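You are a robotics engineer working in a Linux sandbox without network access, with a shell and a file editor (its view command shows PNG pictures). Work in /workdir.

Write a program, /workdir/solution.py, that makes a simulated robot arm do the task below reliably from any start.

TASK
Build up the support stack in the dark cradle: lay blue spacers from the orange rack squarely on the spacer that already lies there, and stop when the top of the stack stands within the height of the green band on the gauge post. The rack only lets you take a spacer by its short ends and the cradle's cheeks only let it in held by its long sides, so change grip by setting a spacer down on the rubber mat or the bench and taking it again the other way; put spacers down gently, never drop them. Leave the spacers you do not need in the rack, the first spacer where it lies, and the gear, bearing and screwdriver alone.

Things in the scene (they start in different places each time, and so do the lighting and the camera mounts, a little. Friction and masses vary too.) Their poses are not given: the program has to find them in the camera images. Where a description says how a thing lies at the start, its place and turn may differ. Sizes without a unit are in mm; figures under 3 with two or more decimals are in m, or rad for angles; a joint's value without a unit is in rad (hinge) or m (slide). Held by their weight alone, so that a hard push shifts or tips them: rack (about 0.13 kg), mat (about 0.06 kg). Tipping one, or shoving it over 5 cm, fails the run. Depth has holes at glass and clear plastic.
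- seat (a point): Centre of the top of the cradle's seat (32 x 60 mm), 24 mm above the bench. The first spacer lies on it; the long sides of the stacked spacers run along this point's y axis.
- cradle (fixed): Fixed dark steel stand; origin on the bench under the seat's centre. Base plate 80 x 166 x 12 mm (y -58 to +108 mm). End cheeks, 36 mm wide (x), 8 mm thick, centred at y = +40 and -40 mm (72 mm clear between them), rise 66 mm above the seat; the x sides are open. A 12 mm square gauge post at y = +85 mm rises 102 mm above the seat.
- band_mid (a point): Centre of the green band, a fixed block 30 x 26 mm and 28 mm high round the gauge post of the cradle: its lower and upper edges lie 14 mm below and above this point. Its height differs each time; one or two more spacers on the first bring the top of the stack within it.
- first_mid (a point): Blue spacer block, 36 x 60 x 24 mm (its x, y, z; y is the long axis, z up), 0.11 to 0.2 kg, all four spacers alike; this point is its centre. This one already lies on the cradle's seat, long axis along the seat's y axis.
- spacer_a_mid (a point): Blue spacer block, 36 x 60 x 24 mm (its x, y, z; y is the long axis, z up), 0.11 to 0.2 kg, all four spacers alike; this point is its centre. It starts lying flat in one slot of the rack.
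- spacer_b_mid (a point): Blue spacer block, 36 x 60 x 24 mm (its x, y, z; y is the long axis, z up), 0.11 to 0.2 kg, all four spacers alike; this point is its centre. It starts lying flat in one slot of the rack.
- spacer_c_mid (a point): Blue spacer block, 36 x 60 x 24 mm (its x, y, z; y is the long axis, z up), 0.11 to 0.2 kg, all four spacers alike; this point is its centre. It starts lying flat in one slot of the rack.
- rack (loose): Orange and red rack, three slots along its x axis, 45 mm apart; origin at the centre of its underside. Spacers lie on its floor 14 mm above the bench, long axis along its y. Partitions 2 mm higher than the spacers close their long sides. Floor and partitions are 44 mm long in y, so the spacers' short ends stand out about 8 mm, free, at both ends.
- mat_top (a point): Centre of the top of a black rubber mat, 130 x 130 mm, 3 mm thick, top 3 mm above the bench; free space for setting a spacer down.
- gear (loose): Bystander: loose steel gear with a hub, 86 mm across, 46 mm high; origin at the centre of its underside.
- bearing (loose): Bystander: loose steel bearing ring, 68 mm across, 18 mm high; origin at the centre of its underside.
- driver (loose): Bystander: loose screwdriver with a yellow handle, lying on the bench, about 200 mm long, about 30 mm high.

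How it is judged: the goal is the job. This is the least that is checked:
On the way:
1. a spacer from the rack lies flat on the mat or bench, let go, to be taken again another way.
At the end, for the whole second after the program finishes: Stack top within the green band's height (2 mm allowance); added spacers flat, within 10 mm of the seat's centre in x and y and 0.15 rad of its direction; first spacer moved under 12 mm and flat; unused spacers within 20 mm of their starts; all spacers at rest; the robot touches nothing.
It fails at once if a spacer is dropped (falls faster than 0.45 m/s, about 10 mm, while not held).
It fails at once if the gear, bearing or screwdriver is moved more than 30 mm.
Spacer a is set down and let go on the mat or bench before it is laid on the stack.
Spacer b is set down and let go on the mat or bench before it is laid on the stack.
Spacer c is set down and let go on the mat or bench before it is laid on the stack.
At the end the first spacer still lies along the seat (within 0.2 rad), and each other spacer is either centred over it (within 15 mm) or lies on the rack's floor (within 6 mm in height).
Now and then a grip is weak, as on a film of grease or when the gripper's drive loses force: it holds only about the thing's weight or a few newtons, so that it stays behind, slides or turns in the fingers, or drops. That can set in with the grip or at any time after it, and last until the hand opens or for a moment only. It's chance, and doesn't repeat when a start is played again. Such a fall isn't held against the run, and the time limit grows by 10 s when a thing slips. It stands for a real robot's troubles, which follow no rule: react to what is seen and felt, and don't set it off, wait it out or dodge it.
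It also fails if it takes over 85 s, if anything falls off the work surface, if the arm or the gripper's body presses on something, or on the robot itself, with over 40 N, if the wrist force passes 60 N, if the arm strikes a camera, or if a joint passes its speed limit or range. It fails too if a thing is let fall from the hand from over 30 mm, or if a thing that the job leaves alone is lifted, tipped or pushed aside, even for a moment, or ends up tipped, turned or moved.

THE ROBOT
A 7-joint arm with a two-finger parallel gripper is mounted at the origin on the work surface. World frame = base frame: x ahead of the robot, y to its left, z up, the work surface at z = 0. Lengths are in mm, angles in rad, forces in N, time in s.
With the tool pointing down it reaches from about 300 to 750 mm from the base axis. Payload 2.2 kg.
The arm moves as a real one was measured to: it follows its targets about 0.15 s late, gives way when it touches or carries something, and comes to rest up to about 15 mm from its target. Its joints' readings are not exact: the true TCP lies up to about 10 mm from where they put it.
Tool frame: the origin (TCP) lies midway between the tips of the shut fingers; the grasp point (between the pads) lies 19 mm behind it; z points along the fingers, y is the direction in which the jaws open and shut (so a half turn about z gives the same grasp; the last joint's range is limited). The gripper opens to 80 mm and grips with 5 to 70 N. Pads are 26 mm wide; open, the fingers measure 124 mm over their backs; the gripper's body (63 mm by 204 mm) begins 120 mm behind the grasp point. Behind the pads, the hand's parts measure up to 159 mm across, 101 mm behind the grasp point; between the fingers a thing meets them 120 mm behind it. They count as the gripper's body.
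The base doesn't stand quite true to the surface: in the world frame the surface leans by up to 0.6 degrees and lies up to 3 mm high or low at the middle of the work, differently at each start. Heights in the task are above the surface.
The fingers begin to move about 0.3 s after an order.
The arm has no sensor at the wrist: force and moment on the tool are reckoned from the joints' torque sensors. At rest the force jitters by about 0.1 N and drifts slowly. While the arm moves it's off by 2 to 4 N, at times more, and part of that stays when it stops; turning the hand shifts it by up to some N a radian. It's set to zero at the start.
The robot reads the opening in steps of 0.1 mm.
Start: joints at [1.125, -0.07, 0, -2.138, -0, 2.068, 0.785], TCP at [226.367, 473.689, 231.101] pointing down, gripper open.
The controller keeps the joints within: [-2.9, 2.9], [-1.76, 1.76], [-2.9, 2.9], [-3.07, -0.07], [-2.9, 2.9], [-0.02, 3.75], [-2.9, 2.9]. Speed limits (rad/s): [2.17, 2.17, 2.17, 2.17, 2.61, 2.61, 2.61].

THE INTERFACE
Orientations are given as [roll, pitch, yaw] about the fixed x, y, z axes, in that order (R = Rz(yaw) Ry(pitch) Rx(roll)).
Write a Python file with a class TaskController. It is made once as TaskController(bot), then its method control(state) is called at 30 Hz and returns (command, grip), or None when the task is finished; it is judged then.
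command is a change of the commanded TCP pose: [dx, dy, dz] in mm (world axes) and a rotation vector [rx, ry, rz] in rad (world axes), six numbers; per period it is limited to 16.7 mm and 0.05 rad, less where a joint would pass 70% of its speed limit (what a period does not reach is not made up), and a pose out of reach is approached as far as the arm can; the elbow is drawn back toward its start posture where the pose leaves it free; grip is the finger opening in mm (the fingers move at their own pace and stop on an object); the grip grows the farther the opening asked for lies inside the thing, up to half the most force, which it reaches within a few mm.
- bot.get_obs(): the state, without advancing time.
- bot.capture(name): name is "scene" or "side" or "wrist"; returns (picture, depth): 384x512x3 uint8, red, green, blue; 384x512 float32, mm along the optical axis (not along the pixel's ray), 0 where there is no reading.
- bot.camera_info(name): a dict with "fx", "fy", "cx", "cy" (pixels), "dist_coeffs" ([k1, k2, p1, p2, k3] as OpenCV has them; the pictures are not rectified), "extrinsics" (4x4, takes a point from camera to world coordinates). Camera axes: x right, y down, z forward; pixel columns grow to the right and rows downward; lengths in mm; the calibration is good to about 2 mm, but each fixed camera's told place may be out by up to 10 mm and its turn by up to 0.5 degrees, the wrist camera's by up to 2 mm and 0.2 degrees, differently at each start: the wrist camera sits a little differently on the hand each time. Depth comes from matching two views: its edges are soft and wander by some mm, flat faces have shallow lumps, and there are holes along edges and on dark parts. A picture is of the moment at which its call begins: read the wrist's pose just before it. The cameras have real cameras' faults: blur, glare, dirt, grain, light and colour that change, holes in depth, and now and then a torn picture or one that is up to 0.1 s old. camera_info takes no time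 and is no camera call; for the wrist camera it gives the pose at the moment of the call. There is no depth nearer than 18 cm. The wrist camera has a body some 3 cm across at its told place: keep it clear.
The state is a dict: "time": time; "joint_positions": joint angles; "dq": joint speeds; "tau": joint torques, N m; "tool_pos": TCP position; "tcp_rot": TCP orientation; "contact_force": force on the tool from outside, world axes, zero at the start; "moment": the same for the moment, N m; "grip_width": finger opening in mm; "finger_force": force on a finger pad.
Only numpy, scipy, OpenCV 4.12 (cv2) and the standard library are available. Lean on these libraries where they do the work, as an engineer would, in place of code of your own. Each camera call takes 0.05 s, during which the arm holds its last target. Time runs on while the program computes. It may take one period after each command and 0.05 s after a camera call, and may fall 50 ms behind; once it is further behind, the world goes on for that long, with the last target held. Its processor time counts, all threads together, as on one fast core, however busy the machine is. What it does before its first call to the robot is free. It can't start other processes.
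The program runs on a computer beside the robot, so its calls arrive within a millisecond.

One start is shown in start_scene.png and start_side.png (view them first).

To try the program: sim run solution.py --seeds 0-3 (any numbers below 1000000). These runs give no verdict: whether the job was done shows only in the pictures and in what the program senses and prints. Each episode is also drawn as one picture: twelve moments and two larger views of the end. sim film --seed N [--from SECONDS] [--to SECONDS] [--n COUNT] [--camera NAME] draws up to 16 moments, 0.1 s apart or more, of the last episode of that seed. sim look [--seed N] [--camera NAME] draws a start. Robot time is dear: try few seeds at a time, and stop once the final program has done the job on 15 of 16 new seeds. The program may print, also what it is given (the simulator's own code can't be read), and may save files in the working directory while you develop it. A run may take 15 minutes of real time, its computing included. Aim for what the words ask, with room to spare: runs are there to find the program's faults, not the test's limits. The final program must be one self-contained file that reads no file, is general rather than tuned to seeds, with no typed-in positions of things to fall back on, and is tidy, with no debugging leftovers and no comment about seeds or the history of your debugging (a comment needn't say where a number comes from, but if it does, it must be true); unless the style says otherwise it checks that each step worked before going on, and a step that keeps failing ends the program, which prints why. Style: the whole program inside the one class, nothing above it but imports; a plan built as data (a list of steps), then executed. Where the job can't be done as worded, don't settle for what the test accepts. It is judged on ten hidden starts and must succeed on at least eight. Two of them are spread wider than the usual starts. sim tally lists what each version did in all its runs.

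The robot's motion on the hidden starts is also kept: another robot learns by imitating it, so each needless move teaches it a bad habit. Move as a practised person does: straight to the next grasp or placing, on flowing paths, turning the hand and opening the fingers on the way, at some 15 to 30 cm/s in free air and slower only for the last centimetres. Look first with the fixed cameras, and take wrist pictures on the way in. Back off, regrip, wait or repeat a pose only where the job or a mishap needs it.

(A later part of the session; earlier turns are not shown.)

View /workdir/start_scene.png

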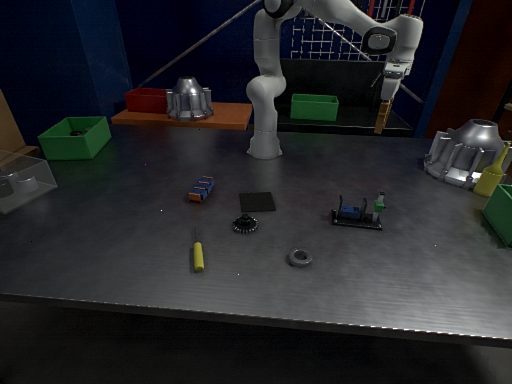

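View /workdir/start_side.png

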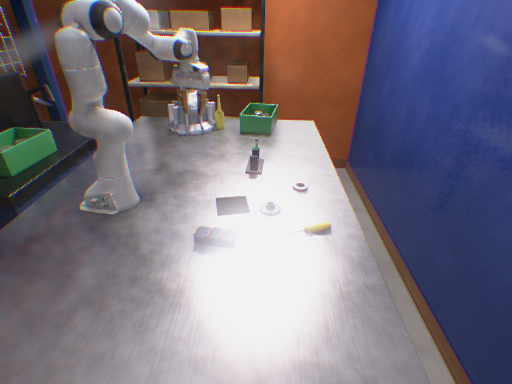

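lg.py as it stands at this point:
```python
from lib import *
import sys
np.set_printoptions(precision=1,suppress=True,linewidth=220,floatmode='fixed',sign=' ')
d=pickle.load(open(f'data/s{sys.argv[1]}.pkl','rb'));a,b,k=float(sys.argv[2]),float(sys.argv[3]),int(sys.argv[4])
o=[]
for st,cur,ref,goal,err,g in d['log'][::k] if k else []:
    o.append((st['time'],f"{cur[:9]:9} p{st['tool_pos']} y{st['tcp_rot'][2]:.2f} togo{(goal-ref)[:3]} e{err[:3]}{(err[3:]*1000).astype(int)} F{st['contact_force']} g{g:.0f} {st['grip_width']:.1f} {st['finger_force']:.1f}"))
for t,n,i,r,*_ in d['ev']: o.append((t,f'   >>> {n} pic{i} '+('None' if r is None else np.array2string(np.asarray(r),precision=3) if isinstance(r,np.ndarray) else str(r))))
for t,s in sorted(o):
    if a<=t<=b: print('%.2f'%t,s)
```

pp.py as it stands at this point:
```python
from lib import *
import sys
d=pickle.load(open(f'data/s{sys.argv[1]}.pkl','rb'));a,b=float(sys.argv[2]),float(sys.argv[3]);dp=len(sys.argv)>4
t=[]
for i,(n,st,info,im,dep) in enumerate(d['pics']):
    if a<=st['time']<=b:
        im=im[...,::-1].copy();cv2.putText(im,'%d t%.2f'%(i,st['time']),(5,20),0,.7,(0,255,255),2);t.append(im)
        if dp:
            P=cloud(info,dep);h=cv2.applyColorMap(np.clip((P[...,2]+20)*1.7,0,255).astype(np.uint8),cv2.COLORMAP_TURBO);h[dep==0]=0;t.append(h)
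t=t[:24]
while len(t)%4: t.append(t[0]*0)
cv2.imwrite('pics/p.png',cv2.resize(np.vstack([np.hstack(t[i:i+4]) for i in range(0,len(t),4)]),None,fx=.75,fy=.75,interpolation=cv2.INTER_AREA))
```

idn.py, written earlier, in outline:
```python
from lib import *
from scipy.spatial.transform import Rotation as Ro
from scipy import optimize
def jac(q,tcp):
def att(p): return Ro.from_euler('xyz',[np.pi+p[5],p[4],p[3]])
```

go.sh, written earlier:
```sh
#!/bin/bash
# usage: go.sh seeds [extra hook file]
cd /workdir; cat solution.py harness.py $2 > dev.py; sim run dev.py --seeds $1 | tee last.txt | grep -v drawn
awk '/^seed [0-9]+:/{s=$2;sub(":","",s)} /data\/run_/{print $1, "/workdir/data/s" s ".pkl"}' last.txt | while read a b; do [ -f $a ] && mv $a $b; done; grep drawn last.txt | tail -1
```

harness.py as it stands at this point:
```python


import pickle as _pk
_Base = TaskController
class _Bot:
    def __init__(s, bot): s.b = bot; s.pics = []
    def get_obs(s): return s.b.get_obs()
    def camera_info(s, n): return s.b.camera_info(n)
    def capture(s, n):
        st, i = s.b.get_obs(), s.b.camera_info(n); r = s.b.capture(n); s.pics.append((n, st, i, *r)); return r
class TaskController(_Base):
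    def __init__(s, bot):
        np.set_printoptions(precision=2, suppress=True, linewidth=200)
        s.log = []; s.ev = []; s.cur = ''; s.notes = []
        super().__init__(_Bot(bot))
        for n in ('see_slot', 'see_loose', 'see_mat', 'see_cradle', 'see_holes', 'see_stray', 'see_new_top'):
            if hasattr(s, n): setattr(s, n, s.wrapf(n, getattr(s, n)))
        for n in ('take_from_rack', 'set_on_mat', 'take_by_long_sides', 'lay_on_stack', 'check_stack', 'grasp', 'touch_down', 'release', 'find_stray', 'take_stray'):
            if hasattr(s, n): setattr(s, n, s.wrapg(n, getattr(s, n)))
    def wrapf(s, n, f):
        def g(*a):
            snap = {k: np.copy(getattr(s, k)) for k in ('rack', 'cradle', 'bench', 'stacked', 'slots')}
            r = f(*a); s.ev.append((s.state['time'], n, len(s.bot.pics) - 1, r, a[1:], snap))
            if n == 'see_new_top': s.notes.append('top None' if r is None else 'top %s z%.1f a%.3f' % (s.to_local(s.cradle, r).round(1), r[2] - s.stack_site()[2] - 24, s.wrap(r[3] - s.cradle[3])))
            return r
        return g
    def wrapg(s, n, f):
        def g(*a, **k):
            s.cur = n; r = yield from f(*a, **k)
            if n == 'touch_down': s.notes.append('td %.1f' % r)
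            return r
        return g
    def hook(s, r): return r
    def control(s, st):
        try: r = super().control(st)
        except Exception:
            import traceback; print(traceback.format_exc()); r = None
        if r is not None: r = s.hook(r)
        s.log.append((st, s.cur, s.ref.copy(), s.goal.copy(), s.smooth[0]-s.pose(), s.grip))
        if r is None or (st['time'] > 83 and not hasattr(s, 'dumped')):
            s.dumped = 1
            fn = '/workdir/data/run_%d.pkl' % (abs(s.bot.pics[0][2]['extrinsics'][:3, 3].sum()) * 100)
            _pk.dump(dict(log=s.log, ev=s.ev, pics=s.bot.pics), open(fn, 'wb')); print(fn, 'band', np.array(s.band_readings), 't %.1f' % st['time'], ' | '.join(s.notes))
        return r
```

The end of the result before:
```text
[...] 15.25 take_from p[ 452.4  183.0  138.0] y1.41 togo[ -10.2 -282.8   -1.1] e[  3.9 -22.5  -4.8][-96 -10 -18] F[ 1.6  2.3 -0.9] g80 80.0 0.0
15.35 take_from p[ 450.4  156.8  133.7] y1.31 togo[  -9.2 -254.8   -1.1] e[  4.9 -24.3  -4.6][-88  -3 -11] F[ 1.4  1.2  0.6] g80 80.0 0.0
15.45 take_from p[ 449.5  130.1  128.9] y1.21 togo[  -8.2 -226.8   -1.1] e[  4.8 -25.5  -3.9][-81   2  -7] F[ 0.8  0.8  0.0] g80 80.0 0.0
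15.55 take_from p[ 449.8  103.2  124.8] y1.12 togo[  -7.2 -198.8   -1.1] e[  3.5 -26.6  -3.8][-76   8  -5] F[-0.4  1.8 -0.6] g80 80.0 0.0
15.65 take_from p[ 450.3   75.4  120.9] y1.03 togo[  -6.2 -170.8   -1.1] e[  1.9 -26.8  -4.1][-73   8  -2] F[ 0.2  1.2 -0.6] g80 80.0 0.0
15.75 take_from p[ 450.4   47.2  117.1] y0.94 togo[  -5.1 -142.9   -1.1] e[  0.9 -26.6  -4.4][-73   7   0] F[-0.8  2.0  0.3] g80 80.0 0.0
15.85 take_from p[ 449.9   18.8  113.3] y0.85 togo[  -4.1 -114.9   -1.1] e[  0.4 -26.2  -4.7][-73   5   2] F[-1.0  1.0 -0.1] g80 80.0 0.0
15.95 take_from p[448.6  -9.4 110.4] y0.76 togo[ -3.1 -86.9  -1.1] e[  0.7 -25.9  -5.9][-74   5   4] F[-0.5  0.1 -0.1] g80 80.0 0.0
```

```bash
cd /workdir; python3 lg.py 4 0 30 0 | grep -v "^ \["; python3 lg.py 4 9.5 14 4; python3 pp.py 4 8 14.5 d; sed -i 's/s.smooth\[0\]-s.pose(), s.grip))/s.smooth[0]-s.pose(), s.grip)); st["sent"] = s.sent[-1]/' harness.py; ./go.sh 0,2
```

View /workdir/pics/p.png

```text
1.61    >>> see_slot pic3 [ 555.101  320.223   47.576    2.727]
1.82    >>> see_slot pic4 [ 554.315  320.324   46.931    2.744]
2.04    >>> see_slot pic5 [ 554.194  319.841   46.039    2.742]
4.76    >>> see_mat pic6 [535.000  10.000  11.311  -0.161]
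4.97    >>> see_mat pic7 [535.000  10.000  11.245  -0.161]
5.19    >>> see_mat pic8 [535.000  10.000  11.261  -0.161]
8.01    >>> see_loose pic9 [ 535.856   10.633   34.503    1.426]
8.22    >>> see_loose pic10 [ 535.050   10.634   34.534    1.413]
8.44    >>> see_loose pic11 [ 535.044   10.037   34.514    1.420]
9.56    >>> see_holes pic12 [[ 15.541   0.212]
10.68    >>> see_cradle pic13 [ 527.791 -310.936   58.714   -1.885]
10.68    >>> see_holes pic13 [[ 15.475   0.150]
10.89    >>> see_cradle pic14 [ 527.420 -312.267   58.426   -1.881]
10.89    >>> see_holes pic14 [[ 15.505   0.142]
11.11    >>> see_cradle pic15 [ 527.144 -313.261   57.797   -1.878]
11.11    >>> see_holes pic15 [[ 15.475   0.115]
13.72    >>> see_new_top pic16 [ 528.453 -311.761   80.870   -0.243]
16.04    >>> see_slot pic17 None
16.26    >>> see_slot pic18 None
16.48    >>> see_slot pic19 [ 516.399  337.776   45.398    2.756]
16.69    >>> see_slot pic20 [ 516.194  338.258   45.310    2.758]
19.44    >>> see_mat pic21 [535.000  10.000  11.325  -0.161]
19.66    >>> see_mat pic22 [535.000  10.000  11.245  -0.161]
19.88    >>> see_mat pic23 [535.000  10.000  11.172  -0.161]
22.69    >>> see_loose pic24 [ 531.392   11.228   35.047    1.306]
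22.91    >>> see_loose pic25 [ 532.657   10.681   34.618    1.408]
23.12    >>> see_loose pic26 [ 532.512   10.152   34.641    1.413]
24.21    >>> see_holes pic27 [[ 16.085   0.184]
25.36    >>> see_cradle pic28 [ 528.899 -310.705   82.464   -1.867]
25.36    >>> see_holes pic28 [[ 16.039   0.122]
25.57    >>> see_cradle pic29 [ 528.858 -322.966   82.607   -1.867]
25.57    >>> see_holes pic29 [[ 15.992   0.088]
25.79    >>> see_cradle pic30 [ 528.446 -313.398   81.554   -1.872]
25.79    >>> see_holes pic30 [[ 16.037   0.155]
26.01    >>> see_cradle pic31 [ 527.801 -313.522   81.231   -1.878]
26.01    >>> see_holes pic31 [[ 15.990   0.168]
28.12    >>> see_new_top pic32 [ 529.066 -312.508  105.010   -0.237]
9.56    >>> see_holes pic12 [[ 15.541   0.212]
 [-16.143  -0.102]]
9.66 lay_on_st p[ 534.4   10.6   17.4] y-1.74 togo[ -20.0 -311.8  132.0] e[ 0.6 -1.6  1.8][16 -5  0] F[ 0.3  2.9  6.4] g24 33.8 35.0
9.79 lay_on_st p[ 536.7    9.9   18.8] y-1.74 togo[ -19.1 -297.9  111.6] e[-2.1 -7.2 12.3][15 -7 -3] F[ 4.1  3.6 -2.5] g24 33.8 35.0
9.93 lay_on_st p[ 545.3    1.7   28.8] y-1.75 togo[ -17.4 -271.6   86.3] e[-11.7 -15.5  23.0][ 15  -7 -22] F[ 4.7  6.4 -3.7] g24 33.8 35.0
10.06 lay_on_st p[547.7 -20.2  53.2] y-1.76 togo[ -15.1 -236.4   60.9] e[-16.0 -20.9  22.8][ 11  -6 -26] F[ 5.3  6.3 -3.9] g24 33.8 35.0
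10.19 lay_on_st p[541.2 -55.6  85.4] y-1.77 togo[ -12.7 -199.2   35.6] e[-11.6 -19.9  15.7][  6  -4 -18] F[ 4.8  6.0 -1.7] g24 33.8 35.0
10.32 lay_on_st p[531.3 -92.9 115.5] y-1.78 togo[ -10.4 -161.9   14.9] e[ -4.1 -19.1   9.7][  0  -4 -12] F[ 4.1  3.8 -1.7] g24 33.8 35.0
10.46 lay_on_st p[ 524.1 -126.1  137.8] y-1.79 togo[  -8.0 -124.7    3.0] e[  0.8 -23.0   5.8][ -4  -4 -10] F[ 4.4  4.5  0.0] g24 33.8 35.0
10.59 lay_on_st p[ 520.0 -159.7  150.2] y-1.80 togo[ -5.6 -87.4   0.0] e[  2.4 -26.7   3.8][-9 -3 -9] F[ 4.7  5.3 -0.9] g24 33.8 35.0
10.68    >>> see_cradle pic13 [ 527.791 -310.936   58.714   -1.885]
10.68    >>> see_holes pic13 [[ 15.475   0.150]
 [-15.858   0.040]]
10.78 lay_on_st p[ 515.0 -208.9  156.9] y-1.82 togo[  8.5 -43.8   0.0] e[  4.7 -28.2   2.4][-14   4  -7] F[ 3.4  3.1 -2.1] g24 33.8 35.0
10.89    >>> see_cradle pic14 [ 527.420 -312.267   58.426   -1.881]
10.89    >>> see_holes pic14 [[ 15.505   0.142]
 [-15.689  -0.034]]
10.96 lay_on_st p[ 515.2 -260.0  160.0] y-1.84 togo[  3.2 -11.4 -27.6] e[  6.3 -20.2   0.2][-20  20  -4] F[ 5.6  1.6 -1.3] g24 33.8 35.0
11.11    >>> see_cradle pic15 [ 527.144 -313.261   57.797   -1.878]
11.11    >>> see_holes pic15 [[ 15.475   0.115]
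 [-15.586   0.021]]
11.14 lay_on_st p[ 520.2 -296.9  157.0] y-1.86 togo[  0.0  -0.4 -19.5] e[ 5.4 -7.9 -5.1][-13  17   1] F[ 4.5  2.5 -0.0] g24 33.8 35.0
11.28 lay_on_st p[ 522.5 -306.9  144.5] y-1.87 togo[ 0.0  0.0 -9.0] e[ 4.3 -4.3 -7.2][-8 11 14] F[ 4.6  3.5 -0.3] g24 33.8 35.0
11.41 lay_on_st p[ 519.9 -306.0  125.7] y-1.87 togo[ 0.0  0.0  0.2] e[ 7.1 -6.8 -1.5][-5  1 40] F[ 4.2  4.5 -3.0] g24 33.8 35.0
11.54 lay_on_st p[ 522.0 -307.8  116.9] y-1.87 togo[ 0.0  0.0 -0.5] e[ 5.1 -5.3  1.3][-3 -1 40] F[ 4.8  4.4 -3.2] g24 33.8 35.0
11.68 touch_dow p[ 525.9 -312.1  118.1] y-1.88 togo[  0.0   0.0 -57.3] e[ 1.2 -1.1 -3.1][ 0 -1 25] F[ 5.7  4.2 -2.0] g24 33.8 35.0
11.81 touch_dow p[ 527.8 -313.9  117.7] y-1.88 togo[  0.0   0.0 -46.4] e[-0.7  0.7 -8.4][ 0 -3 16] F[ 6.0  3.9 -1.0] g24 33.8 35.0
11.94 touch_dow p[ 528.0 -312.9  109.7] y-1.88 togo[  0.0   0.0 -33.1] e[ -0.9  -0.3 -11.3][ 0 -4 10] F[ 5.7  3.7 -0.3] g24 33.8 35.0
12.07 touch_dow p[ 526.9 -311.9   93.5] y-1.88 togo[  0.0   0.0 -21.4] e[ 0.2 -1.4 -7.5][ 0 -3  8] F[ 5.7  3.8 -1.7] g24 33.8 35.0
12.21 touch_dow p[ 526.9 -312.5   79.0] y-1.88 togo[  0.0   0.0 -15.5] e[ 0.3 -0.7 -3.0][ 0 -1  5] F[ 5.1  4.5 -2.4] g24 33.8 35.0
12.34 touch_dow p[ 528.1 -313.8   72.3] y-1.88 togo[  0.0   0.0 -12.8] e[-0.9  0.5 -1.7][ 0 -1  1] F[ 5.3  4.1 -1.1] g24 33.8 35.0
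12.47 touch_dow p[ 529.0 -313.8   71.2] y-1.88 togo[  0.0   0.0 -10.1] e[-1.8  0.6 -4.0][ 0 -3 -1] F[ 5.4  4.3 -0.8] g24 33.8 35.0
12.61 touch_dow p[ 528.6 -312.8   69.2] y-1.88 togo[ 0.0  0.0 -7.5] e[-1.4 -0.5 -4.7][ 0 -5 -2] F[ 5.0  4.6 -0.7] g24 33.8 35.0
12.74 touch_dow p[ 527.8 -311.8   65.2] y-1.88 togo[ 0.0  0.0 -4.8] e[-0.6 -1.5 -3.5][ 0 -7 -2] F[ 4.7  3.9 -0.8] g24 33.8 35.0
12.88 release   p[ 528.2 -311.7   63.5] y-1.88 togo[ 0.0  0.0  0.0] e[-1.0 -1.6 -3.0][ 1 -8 -4] F[ 3.8  3.6  3.3] g56 33.8 35.0
13.01 release   p[ 528.4 -311.8   63.5] y-1.88 togo[ 0.0  0.0  0.0] e[-1.3 -1.4 -2.3][  1 -10  -5] F[ 3.8  3.7  3.6] g56 33.8 35.0
13.14 release   p[ 528.6 -311.9   63.5] y-1.88 togo[ 0.0  0.0  0.0] e[-1.4 -1.4 -2.1][  2 -12  -6] F[ 3.5  3.8  4.4] g56 33.8 35.0
13.28 check_sta p[ 529.3 -311.5   63.5] y-1.88 togo[  0.0   0.0  95.0] e[-2.1 -1.8 -1.3][  2 -14  -8] F[ 4.8  3.7  1.4] g56 43.1 0.0
13.41 check_sta p[ 529.3 -311.7   63.5] y-1.88 togo[  0.0   0.0  81.2] e[-2.2 -1.6  4.9][ -2 -12  -8] F[ 4.6  4.1  0.7] g56 54.3 0.0
13.54 check_sta p[ 532.2 -314.9   69.8] y-1.87 togo[  0.0   0.0  57.7] e[-5.0  1.6 14.2][ -9  -3 -17] F[ 4.0  3.6 -2.6] g56 55.9 0.0
13.68 take_from p[ 537.4 -318.6   90.0] y-1.86 togo[-15.1 650.7  24.1] e[-10.3   5.4  15.4][-18   3 -35] F[ 4.7  4.6 -1.1] g80 55.9 0.0
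13.72    >>> see_new_top pic16 [ 528.453 -311.761   80.870   -0.243]
13.86 take_from p[ 533.8 -316.0  126.6] y-1.86 togo[-15.0 645.0   7.8] e[-6.7  4.6 10.5][-15   0 -28] F[ 4.9  3.1 -0.6] g80 55.9 0.0
13.99 take_from p[ 528.8 -309.9  146.4] y-1.86 togo[-14.6 627.9   0.4] e[-1.9  7.0  5.1][  1  -3 -15] F[ 5.2  2.5  0.2] g80 55.9 0.0
seed 0: ran (15.07 s, 0.19 s of it while the program computed)
  peaks (forces smoothed over 0.04 s; joint_speed as a share of its limit): {'wrist_N': 6.1, 'joint_speed': 0.5}
  printed:
    Done: 1 added, stack top at 72 mm, band from 53 to 81 mm.
    /workdir/data/run_199000.pkl band [67.13] t 13.8 td 0.1 | td -0.8 | top [2.8 1. ] z-0.7 a0.012
seed 2: ran (15.43 s, 0.2 s of it while the program computed)
  peaks (forces smoothed over 0.04 s; joint_speed as a share of its limit): {'wrist_N': 6.21, 'joint_speed': 0.51}
  printed:
    Done: 1 added, stack top at 72 mm, band from 59 to 87 mm.
    /workdir/data/run_197782.pkl band [73.] t 14.1 td -0.3 | td -0.5 | top None | top [1.  1.2] z-0.9 a-0.001
2 run
seed 2 drawn, picture: /workdir/pics/film_16_2.png
```

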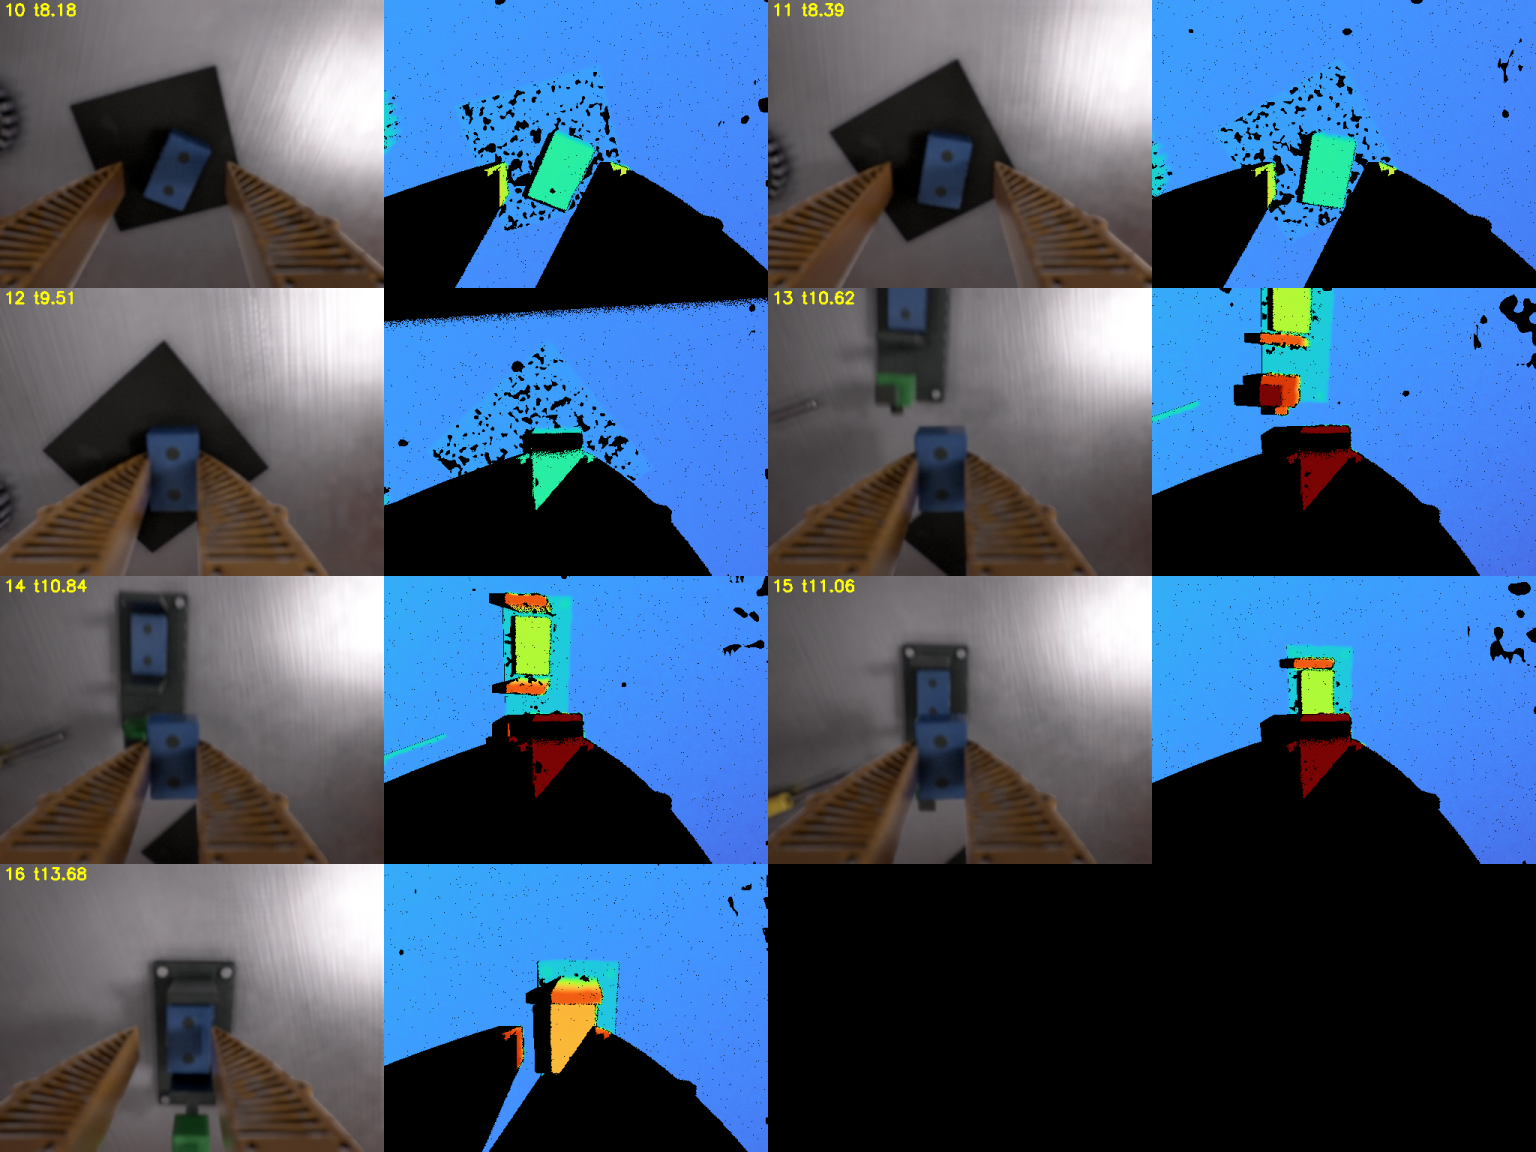

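```bash
cd /workdir; cat > idn5.py <<'E'
from idn import *
from scipy import signal
import sys
h=1/120;D=[]
for n in sys.argv[1:]:
    L=pickle.load(open(f'data/s{n}.pkl','rb'))['log'];sts=[a[0] for a in L]
    t=np.array([s['time'] for s in sts]);T=np.arange(0,t[-1],h)
    x=np.array([np.r_[s['tool_pos'],s['tcp_rot'][2],s['tcp_rot'][1],(s['tcp_rot'][0]+np.pi/2)%np.pi-np.pi/2] for s in sts])
    ts=np.array([s['sent'][0] for s in sts]);U=np.array([s['sent'][1] for s in sts])
    tu=np.c_[ts-1/30+1e-3,ts].ravel();uu=np.stack([np.r_[U[:1],U[:-1]],U],1).reshape(-1,6)
    I=lambda t,a:np.array([np.interp(T,t,c) for c in a.reshape(len(t),-1).T]).T.reshape(len(T),*a.shape[1:])
    Js=[]
    for s,p in zip(sts,x):
        J=jac(s['joint_positions'],s['tool_pos'])[0];c,sn=np.cos(p[3]),np.sin(p[3]);J[3:]=np.array([[0,0,1],[-sn,c,0],[c,sn,0]])@J[3:];Js.append(J)
    J=I(t,np.array(Js));u=I(tu,uu);x=I(t,x);ref=I(ts-1/30,np.array([a[2] for a in L]))
    ref=signal.lfilter(*signal.bilinear([256],[1,32,256],1/h),ref-ref[0],axis=0)
    dqd=(np.linalg.pinv(J)@np.gradient(ref,axis=0)[...,None])[...,0]
    D.append((u-u[0],x-x[0],J,dqd,T))
def G(u,w,z,d):
    b,a=signal.bilinear([w*w],[1,2*z*w,w*w],1/h);n=np.arange(len(u));y=signal.lfilter(b,a,u,axis=0);k=int(d/h);f=d/h-k
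    return (1-f)*y[np.maximum(n-k,0)]+f*y[np.maximum(n-k-1,0)]
W=np.array([1,1,1,100,100,100]);a=np.exp(-h/.17)
for g in ((12.5,.55,.055),(11,.55,.055),(11,.45,.055),(12.5,.55,.075)):
  hp=lambda d:d-G(signal.lfilter([1-a],[1,-a],d,axis=0),*g)
  for play in (.0005,.002,.005):
    X=[];Y=[]
    for u,x,J,dqd,T in D:
        z=np.zeros(7);Z=[]
        for v in dqd: z=np.clip(z+v/play,-1,1);Z.append(z)
        X.append(hp(G(np.concatenate([J*np.array(Z)[:,None]/1000,J*dqd[:,None]/h/1000],2),*g))*W[:,None]);Y.append(hp(G(u,*g)-x)*W)
    X=np.concatenate(X);Y=np.concatenate(Y);c=np.linalg.lstsq(np.r_[X.reshape(-1,14),np.diag([2]*7+[.3]*7)],np.r_[Y.ravel(),np.zeros(14)],rcond=None)[0];r=Y-X@c
    print(g,play,c[:7].round(1),c[7:].round(0),Y.std(0)[:3].round(2),r.std(0).round(2),abs(r).max(0)[:3].round(1))
E
python3 idn5.py 0 2; python3 idn5.py 0 | head -2;python3 idn5.py 2 | head -2
```

```text
(12.5, 0.55, 0.055) 0.0005 [0.2 1.6 1.  0.4 3.8 1.8 4. ] [-35.  47.  14.  38.  52. 111.  43.] [3.78 1.99 3.18] [2.62 1.57 2.44 0.85 0.7  0.88] [7.6 7.2 7.5]
(12.5, 0.55, 0.055) 0.002 [ 0.3  2.5  0.8 -0.2  5.2  4.1  5.9] [-37.  45.  15.  39.  42. 107.  42.] [3.78 1.99 3.18] [2.59 1.52 2.4  0.83 0.69 0.83] [7.5 6.9 7.6]
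(12.5, 0.55, 0.055) 0.005 [-0.3  2.7  0.5 -0.   6.1  8.5  7.4] [-37.  44.  17.  39.  37.  96.  42.] [3.78 1.99 3.18] [2.4  1.45 2.43 0.82 0.63 0.76] [7.6 6.1 8.4]
(11, 0.55, 0.055) 0.0005 [-0.1  1.8  1.   0.4  3.2  2.4  4.3] [-46.  31.   2.  24.  45.  95.  30.] [3.91 2.28 2.71] [2.65 1.52 2.24 0.89 0.69 0.88] [6.9 6.3 7.1]
(11, 0.55, 0.055) 0.002 [-0.2  2.5  0.6 -0.   4.7  4.6  6.2] [-48.  28.   4.  25.  34.  90.  30.] [3.91 2.28 2.71] [2.61 1.49 2.21 0.87 0.68 0.84] [7.  6.  6.9]
(11, 0.55, 0.055) 0.005 [-1.2  2.5  0.1  0.3  5.4  8.8  7.5] [-47.  28.   7.  25.  30.  80.  29.] [3.91 2.28 2.71] [2.37 1.42 2.28 0.86 0.62 0.77] [7.9 5.2 7.6]
(11, 0.45, 0.055) 0.0005 [0.1 1.5 1.1 0.4 3.1 1.6 4. ] [-29.  50.  17.  41.  55. 109.  46.] [3.87 1.86 3.14] [2.73 1.53 2.17 0.96 0.72 0.9 ] [7.3 6.1 6.7]
(11, 0.45, 0.055) 0.002 [-0.   2.3  0.6 -0.1  4.9  3.8  5.8] [-31.  48.  19.  42.  42. 105.  45.] [3.87 1.86 3.14] [2.7  1.5  2.14 0.95 0.71 0.86] [7.2 5.8 6.5]
(11, 0.45, 0.055) 0.005 [-0.8  2.4  0.3  0.1  5.8  7.8  7.1] [-30.  47.  21.  42.  37.  95.  45.] [3.87 1.86 3.14] [2.52 1.44 2.18 0.95 0.66 0.79] [7.9 5.  7. ]
(12.5, 0.55, 0.075) 0.0005 [-0.2  1.7  0.8  0.4  3.1  2.5  4.1] [-52.  26.  -3.  20.  41.  90.  25.] [3.95 2.46 2.68] [2.64 1.46 2.25 0.88 0.69 0.88] [7. 6. 7.]
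(12.5, 0.55, 0.075) 0.002 [-0.3  2.3  0.4 -0.   4.5  4.7  5.9] [-54.  25.  -0.  21.  31.  85.  24.] [3.95 2.46 2.68] [2.6  1.42 2.22 0.86 0.67 0.84] [6.9 5.8 7. ]
(12.5, 0.55, 0.075) 0.005 [-1.3  2.4 -0.1  0.3  5.2  8.9  7.1] [-52.  24.   1.  21.  28.  74.  24.] [3.95 2.46 2.68] [2.34 1.35 2.29 0.86 0.61 0.76] [7.9 5.1 7.7]
(12.5, 0.55, 0.055) 0.0005 [-0.4  1.7  1.6 -0.1  3.9  2.6  2.7] [-22.  44.   4.  38.  48. 103.  41.] [3.82 2.31 3.14] [2.67 1.78 2.4  0.84 0.64 0.9 ] [7.1 7.2 7.8]
(12.5, 0.55, 0.055) 0.002 [-0.5  2.9  1.5 -1.1  5.2  5.7  4.3] [-23.  41.   4.  43.  38.  97.  40.] [3.82 2.31 3.14] [2.6  1.65 2.37 0.82 0.63 0.84] [7.3 6.3 7.6]
(12.5, 0.55, 0.055) 0.0005 [0.3 1.7 0.5 0.7 3.2 1.3 3.6] [-36.  46.   9.  36.  24. 111.  42.] [3.74 1.61 3.22] [2.57 1.27 2.48 0.86 0.74 0.84] [7.6 4.4 7.2]
(12.5, 0.55, 0.055) 0.002 [0.3 2.4 0.3 0.3 4.1 2.9 4.8] [-37.  44.  10.  36.  21. 108.  42.] [3.74 1.61 3.22] [2.56 1.28 2.45 0.83 0.73 0.81] [7.6 4.2 7.3]
```

```bash
cd /workdir; python3 - <<'E'
s=open('idn5.py').read()
s=s[:s.index('for g in')]+'''
def dahl(dqd,play):
    z=np.zeros(7);Z=[]
    for v in dqd: z=z+(np.sign(v)-z)*(1-np.exp(-abs(v)/play));Z.append(z)
    return np.array(Z)
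def fit(g,play,acc,full):
    hp=lambda d:d-G(signal.lfilter([1-a],[1,-a],d,axis=0),*g)
    X=[];Y=[]
    for u,x,J,dqd,T in D:
        F=[dahl(dqd,play),dqd/h]+[np.gradient(dqd,axis=0)/h/h]*acc
        c=[J*f[:,None]/1000 for f in F]
        if full: c+=[J[:,:,i:i+1]*f[:,None,j:j+1]/1000 for f in F for i in (1,3,5) for j in (1,3,5) if i!=j]
        X.append(hp(G(np.concatenate(c,2),*g))*W[:,None]);Y.append(hp(G(u,*g)-x)*W)
    X=np.concatenate(X);Y=np.concatenate(Y);n=X.shape[2];c=np.linalg.lstsq(np.r_[X.reshape(-1,n),np.diag(([2]*7+[.3]*7+[1]*99)[:n])],np.r_[Y.ravel(),np.zeros(n)],rcond=None)[0];r=Y-X@c
    print(g,play,c[:7].round(1),c[7:14].round(0),c[14:21].round(1),r.std(0).round(2),abs(r).max(0)[:3].round(1))
for g in ((12.5,.55,.055),(11,.55,.055)):
  for play in (.005,.01,.02,.04):
    for acc,full in ((0,0),(1,0),(1,1)): fit(g,play,acc,full)
'''
open('idn6.py','w').write(s)
E
python3 idn6.py 0 2
python3 - <<'E'
from idn import *
L=pickle.load(open('/workdir/data/s2.pkl','rb'))['log']
for a,b in zip(L[::2],L[1::2]):
    s=b[0];u=a[0]['sent'][1]
    if 4.5<s['time']<9.5:
        e=np.r_[u[:3]-s['tool_pos'],(att(u)*Ro.from_euler('xyz',s['tcp_rot']).inv()).as_rotvec()]
        print('%.2f'%s['time'],b[1][:8],(np.linalg.pinv(jac(s['joint_positions'],s['tool_pos'])[0])@e*1000).round(0)[[1,3,5]],(s['dq']*1000).round(0)[[1,3,5]],b[4][:3].round(1))
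E
```

```text
(12.5, 0.55, 0.055) 0.005 [-0.4  3.   0.6  0.   7.1  8.5  7.6] [-36.  43.  15.  39.  34.  97.  41.] [] [2.44 1.45 2.42 0.82 0.64 0.77] [7.  6.1 8.3]
(12.5, 0.55, 0.055) 0.005 [-0.6  2.6  0.7  0.4  6.4  9.4  7.5] [-35.  45.  14.  42.  28.  96.  42.] [-0.2  4.6  2.2  1.5 -3.3  1.  -2.7] [2.32 1.34 2.04 0.79 0.65 0.73] [7.2 5.  6.5]
(12.5, 0.55, 0.055) 0.005 [-0.3  7.1  0.9  6.6  7.   6.1  7.7] [-31.  40.  13.  26.  35.  37.  42.] [-0.6  3.2  2.2  3.3 -5.   3.1 -2.6] [2.04 1.27 1.7  0.79 0.63 0.7 ] [6.9 4.2 6.2]
(12.5, 0.55, 0.055) 0.01 [-1.3  2.5  0.2  0.5  7.2 12.6  8.2] [-33.  45.  17.  39.  37.  86.  41.] [] [2.1  1.38 2.54 0.82 0.57 0.66] [6.1 5.3 8.8]
(12.5, 0.55, 0.055) 0.01 [-1.6  3.2  0.3  0.9  6.3 14.2  8.2] [-33.  44.  17.  41.  29.  83.  41.] [ 0.3  5.   2.   1.1 -1.1  1.3 -3. ] [1.98 1.29 2.07 0.78 0.59 0.64] [6.5 4.5 6.6]
(12.5, 0.55, 0.055) 0.01 [-1.3  7.8  0.6  7.3  7.1  8.1  8.4] [-30.  33.  17.  27.  34.  27.  41.] [-0.1  2.9  2.1  0.8 -3.4  2.2 -2.9] [1.58 1.17 1.64 0.77 0.6  0.65] [5.3 4.3 5.7]
(12.5, 0.55, 0.055) 0.02 [-2.5  1.2 -0.2  1.8  6.5 15.6  7.5] [-30.  50.  18.  38.  45.  80.  41.] [] [1.65 1.3  2.66 0.83 0.5  0.55] [4.7 5.  8.6]
(12.5, 0.55, 0.055) 0.02 [-2.5  3.6 -0.1  2.   5.9 17.8  7.7] [-31.  44.  19.  38.  37.  75.  41.] [ 1.   5.4  1.3  1.1  0.1  2.9 -3.1] [1.61 1.28 2.1  0.79 0.52 0.56] [4.8 4.8 6.8]
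(12.5, 0.55, 0.055) 0.02 [-2.1  7.4  0.4  6.8  7.   8.9  7.9] [-29.  33.  19.  26.  39.  25.  41.] [ 0.6  3.2  1.4 -0.8 -2.   2.1 -3.1] [1.14 1.1  1.71 0.79 0.58 0.62] [4.  4.1 5.9]
(12.5, 0.55, 0.055) 0.04 [-3.2  0.  -0.9  2.9  5.6 16.5  5.8] [-29.  53.  19.  36.  53.  86.  41.] [] [1.55 1.36 2.64 0.86 0.51 0.53] [4.5 5.3 8.3]
(12.5, 0.55, 0.055) 0.04 [-3.1  3.5 -0.9  3.   4.9 19.5  5.9] [-30.  46.  19.  36.  47.  80.  41.] [ 1.1  5.6  0.6  1.7 -0.5  4.8 -2.9] [1.57 1.37 2.13 0.82 0.52 0.57] [4.7 5.1 6.8]
(12.5, 0.55, 0.055) 0.04 [-2.4  6.1 -0.1  5.4  6.6  7.8  6.2] [-27.  39.  20.  24.  48.  36.  41.] [ 1.1  4.   0.7  0.1 -2.   3.1 -2.9] [1.17 1.21 1.86 0.82 0.61 0.66] [3.7 3.9 6.2]
(11, 0.55, 0.055) 0.005 [-1.1  2.8  0.3  0.3  6.2  8.7  7.7] [-46.  27.   5.  25.  27.  80.  29.] [] [2.42 1.43 2.25 0.86 0.63 0.77] [7.1 5.3 7.5]
(11, 0.55, 0.055) 0.005 [-0.9  2.6  0.6  0.4  6.1  9.9  7.7] [-43.  29.  -0.  27.  25.  77.  30.] [-2.5  3.6  0.4  0.2 -3.8  1.  -3.8] [2.31 1.37 2.01 0.79 0.64 0.75] [7.4 5.1 5.8]
(11, 0.55, 0.055) 0.005 [-0.5  7.5  0.8  6.8  6.7  6.6  7.9] [-40.  22.  -1.  15.  32.  22.  30.] [-2.9  3.2  0.4  3.2 -5.5  2.7 -3.6] [1.99 1.29 1.59 0.79 0.62 0.7 ] [6.8 4.4 5.6]
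(11, 0.55, 0.055) 0.01 [-1.9  2.4  0.1  0.8  6.1 12.3  8. ] [-45.  29.   6.  25.  31.  71.  29.] [] [2.07 1.39 2.39 0.86 0.56 0.67] [6.2 4.9 8. ]
(11, 0.55, 0.055) 0.01 [-1.9  3.   0.2  0.9  5.8 14.4  8.2] [-42.  28.   3.  27.  27.  65.  29.] [-2.   3.9  0.2 -0.3 -1.8  1.4 -4.1] [1.95 1.33 2.05 0.78 0.58 0.65] [6.6 4.9 5.9]
(11, 0.55, 0.055) 0.01 [-1.6  8.1  0.5  7.2  6.5  8.3  8.4] [-39.  17.   2.  16.  32.  13.  29.] [-2.4  3.   0.2  0.6 -3.9  1.8 -4. ] [1.51 1.18 1.56 0.78 0.59 0.64] [5.1 3.7 5.2]
(11, 0.55, 0.055) 0.02 [-2.6  1.4  0.2  1.9  5.8 14.4  7.2] [-44.  32.   8.  24.  39.  67.  29.] [] [1.72 1.38 2.5  0.89 0.51 0.58] [5.  5.1 7.9]
(11, 0.55, 0.055) 0.02 [-2.7  3.3 -0.2  1.7  5.3 17.4  7.6] [-41.  28.   5.  24.  35.  58.  29.] [-1.4  4.4 -0.5 -0.2 -0.6  3.1 -4.1] [1.62 1.34 2.08 0.81 0.52 0.59] [4.9 5.2 6. ]
(11, 0.55, 0.055) 0.02 [-2.3  7.6  0.4  6.4  6.4  8.9  7.8] [-38.  17.   5.  15.  38.  13.  29.] [-1.7  3.3 -0.4 -0.9 -2.5  1.8 -4.1] [1.12 1.15 1.67 0.8  0.58 0.62] [3.8 3.8 6.3]
(11, 0.55, 0.055) 0.04 [-2.7  0.6  0.3  2.8  5.7 14.8  5.6] [-45.  35.   9.  22.  46.  73.  29.] [] [1.74 1.46 2.48 0.92 0.52 0.59] [5.1 5.5 7.8]
(11, 0.55, 0.055) 0.04 [-3.1  3.4 -0.9  2.5  4.5 18.8  5.8] [-39.  30.   5.  22.  45.  63.  29.] [-1.1  4.6 -1.2  0.3 -1.1  5.  -4. ] [1.63 1.43 2.09 0.84 0.52 0.62] [4.8 5.8 6. ]
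(11, 0.55, 0.055) 0.04 [-2.5  6.5  0.   4.9  6.2  7.7  6. ] [-37.  23.   5.  13.  46.  24.  29.] [-1.2  4.2 -1.2  0.1 -2.5  2.8 -3.9] [1.23 1.27 1.8  0.83 0.6  0.67] [4.2 4.5 6.4]
4.53 set_on_m [-125. -163.   76.] [-449. -602.    9.] [ -7.6 -14.3   4.9]
4.60 set_on_m [-119. -171.  103.] [-500. -659.  140.] [ -7.4 -15.1   1.9]
4.67 set_on_m [-115. -171.  113.] [-499. -735.  300.] [ -8.  -16.5  -1.6]
4.78 set_on_m [ -99. -140.   98.] [-435. -761.  398.] [ -8.3 -18.7  -2.6]
4.85 set_on_m [-110. -150.   94.] [-367. -595.  328.] [ -9.1 -21.3  -2.4]
4.92 set_on_m [-109. -140.   83.] [-375. -630.  330.] [-10.3 -23.1  -0.6]
5.03 set_on_m [ -94. -105.   60.] [-372. -514.  204.] [ -9.1 -19.5   0.3]
5.10 set_on_m [-82. -88.  53.] [-354. -422.  146.] [ -8.5 -16.8  -0.2]
5.22 set_on_m [-43. -57.  53.] [-288. -307.   88.] [-5.6 -9.6 -3.3]
5.28 touch_do [-11. -44.  66.] [-203. -221.   90.] [-3.8 -7.2 -7. ]
5.35 touch_do [ 18. -33.  77.] [ -65. -203.  196.] [ -2.1  -6.3 -11. ]
5.42 touch_do [ 39. -20.  80.] [  50. -193.  279.] [ -0.   -6.  -13.3]
5.48 touch_do [55. -6. 77.] [ 148. -148.  309.] [  2.3  -5.5 -14.3]
5.55 touch_do [63.  6. 71.] [241. -73. 304.] [  3.9  -4.4 -14. ]
5.62 touch_do [62. 13. 61.] [304.   5. 278.] [  4.4  -2.6 -12.6]
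5.68 touch_do [54. 18. 47.] [305.   1. 285.] [ 4.4 -0.5 -9.9]
5.75 touch_do [44. 22. 32.] [274.  31. 210.] [ 4.4  1.1 -6.6]
5.82 touch_do [35. 23. 24.] [222.  71. 115.] [ 4.   2.  -3.9]
5.88 touch_do [29. 20. 20.] [167.  92.  53.] [ 2.8  2.4 -2.6]
5.95 touch_do [25. 16. 21.] [122.  87.  19.] [ 1.3  2.2 -2.2]
6.02 touch_do [22. 12. 23.] [90. 65. 10.] [ 0.   1.6 -2.4]
6.08 touch_do [21.  9. 25.] [73. 35. 17.] [-0.7  1.1 -2.6]
6.15 touch_do [21.  8. 26.] [62. 11. 31.] [-0.7  0.8 -2.7]
6.22 touch_do [21.  7. 27.] [ 10.  18. -17.] [-0.8  0.7 -3. ]
6.28 release [ 7.  7. 13.] [1. 2. 3.] [-0.9  0.7 -3. ]
6.35 release [12.  7. 18.] [ 2. 10. -6.] [-1.1  0.7 -2.6]
6.42 release [12.  6. 18.] [ 0.  1. -1.] [-1.2  0.7 -2.4]
6.48 release [12.  6. 18.] [-1.  1. -0.] [-1.2  0.7 -2.2]
6.55 release [12.  6. 18.] [ 0.  0. -0.] [-1.2  0.7 -2.1]
6.62 take_by_ [12.  6. 18.] [0. 1. 0.] [-1.3  0.7 -2.1]
6.68 take_by_ [ 6.  5. 12.] [-1. -1.  1.] [-1.3  0.4 -1.5]
6.75 take_by_ [-10.   5.  -3.] [1. 4. 0.] [-1.4  0.2  0.6]
6.82 take_by_ [-33.   3. -25.] [ 1. 27. -1.] [-2.   0.   4.6]
6.88 take_by_ [-57.  -2. -49.] [-35.  49.  -1.] [-3.9  0.   9.4]
6.95 take_by_ [-68.  -6. -67.] [-127.   40.   -5.] [-7.5  0.1 12.7]
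7.02 take_by_ [-70. -10. -77.] [-224.   24. -165.] [-10.8   0.2  12.9]
7.08 take_by_ [-62. -13. -74.] [-278.    1. -284.] [-11.7   0.   10.7]
7.15 take_by_ [-50. -14. -62.] [-266.   -1. -321.] [-10.9  -0.5   7. ]
7.22 take_by_ [-39. -16. -48.] [-207.   -9. -268.] [-9.2 -1.2  3.2]
7.28 take_by_ [-31. -16. -37.] [-140.  -31. -176.] [-7.2 -1.9  0.6]
7.35 take_by_ [-24. -14. -29.] [-81. -42. -97.] [-5.  -2.1 -0.5]
7.42 take_by_ [-21. -11. -26.] [-32. -37. -45.] [-2.9 -2.1 -0.7]
7.48 take_by_ [-20.  -9. -26.] [  2. -22. -16.] [-1.4 -1.7 -0.2]
7.55 take_by_ [-20.  -8. -26.] [ -1. -14. -14.] [-0.4 -1.3  0.4]
7.62 take_by_ [-20.  -7. -26.] [ -1.   1. -17.] [ 0.2 -0.8  0.6]
7.68 take_by_ [-20.  -7. -25.] [ 0.  0. -8.] [ 0.4 -0.4  0.6]
7.75 take_by_ [-21.  -7. -25.] [ 0. -0. -7.] [ 0.5 -0.1  0.7]
7.82 take_by_ [-21.  -6. -25.] [ 1. -0. -5.] [ 0.7 -0.   0.8]
7.88 take_by_ [-21.  -6. -25.] [-1. -0. -6.] [ 0.8 -0.1  0.8]
8.00 take_by_ [-20.  -5. -25.] [ 0.  2. -4.] [ 1.  -0.2  0.7]
8.07 take_by_ [-19.  -4. -25.] [ 0.  1. -0.] [ 1.2 -0.2  0.7]
8.13 take_by_ [-18.  -2. -25.] [-1.  1.  3.] [1.8 0.2 0.6]
8.25 take_by_ [-15.   3. -26.] [-0.  0. -0.] [2.4 0.2 0.6]
8.32 take_by_ [-13.   6. -27.] [ 0.  1. -0.] [3.  0.1 0.6]
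8.43 take_by_ [  1.  10. -18.] [-0. 18.  1.] [ 3.4 -0.3 -0.8]
8.50 take_by_ [  7.  11. -14.] [-1.  9. -0.] [ 3.2 -0.6 -2.6]
8.57 grasp [ 11.  12. -11.] [4. 2. 4.] [ 3.5 -0.6 -4.1]
8.63 grasp [27. 13.  3.] [ 8. -1. -2.] [ 3.8 -0.5 -6.3]
8.70 grasp [49. 14. 27.] [45. -0.  2.] [ 4.4 -0.3 -9.4]
8.77 grasp [67. 16. 49.] [122.   1.  -0.] [  6.   -0.2 -12.3]
8.83 grasp [72. 18. 65.] [219.   4.  83.] [  8.9  -0.1 -13.1]
8.90 grasp [65. 19. 67.] [297.  16. 232.] [ 10.3   0.  -11.4]
8.97 grasp [48. 19. 56.] [315.  53. 268.] [ 9.8  0.1 -7.8]
9.03 grasp [33. 16. 47.] [270.  88. 216.] [ 7.8  0.3 -3.9]
9.10 grasp [20.  9. 41.] [188.  95. 142.] [ 5.   0.3 -1.1]
9.17 grasp [10.  2. 38.] [109.  68.  89.] [2.4 0.3 0.4]
9.23 grasp [ 4. -4. 37.] [43. 25. 61.] [0.5 0.3 0.9]
9.30 grasp [ 1. -7. 36.] [ 0.  1. 30.] [-0.4  0.2  1. ]
9.37 grasp [-0. -9. 37.] [-2.  2. 22.] [-1.   0.2  0.7]
9.43 grasp [ -1. -11.  38.] [-0. -0. 20.] [-1.4  0.2  0.6]
```

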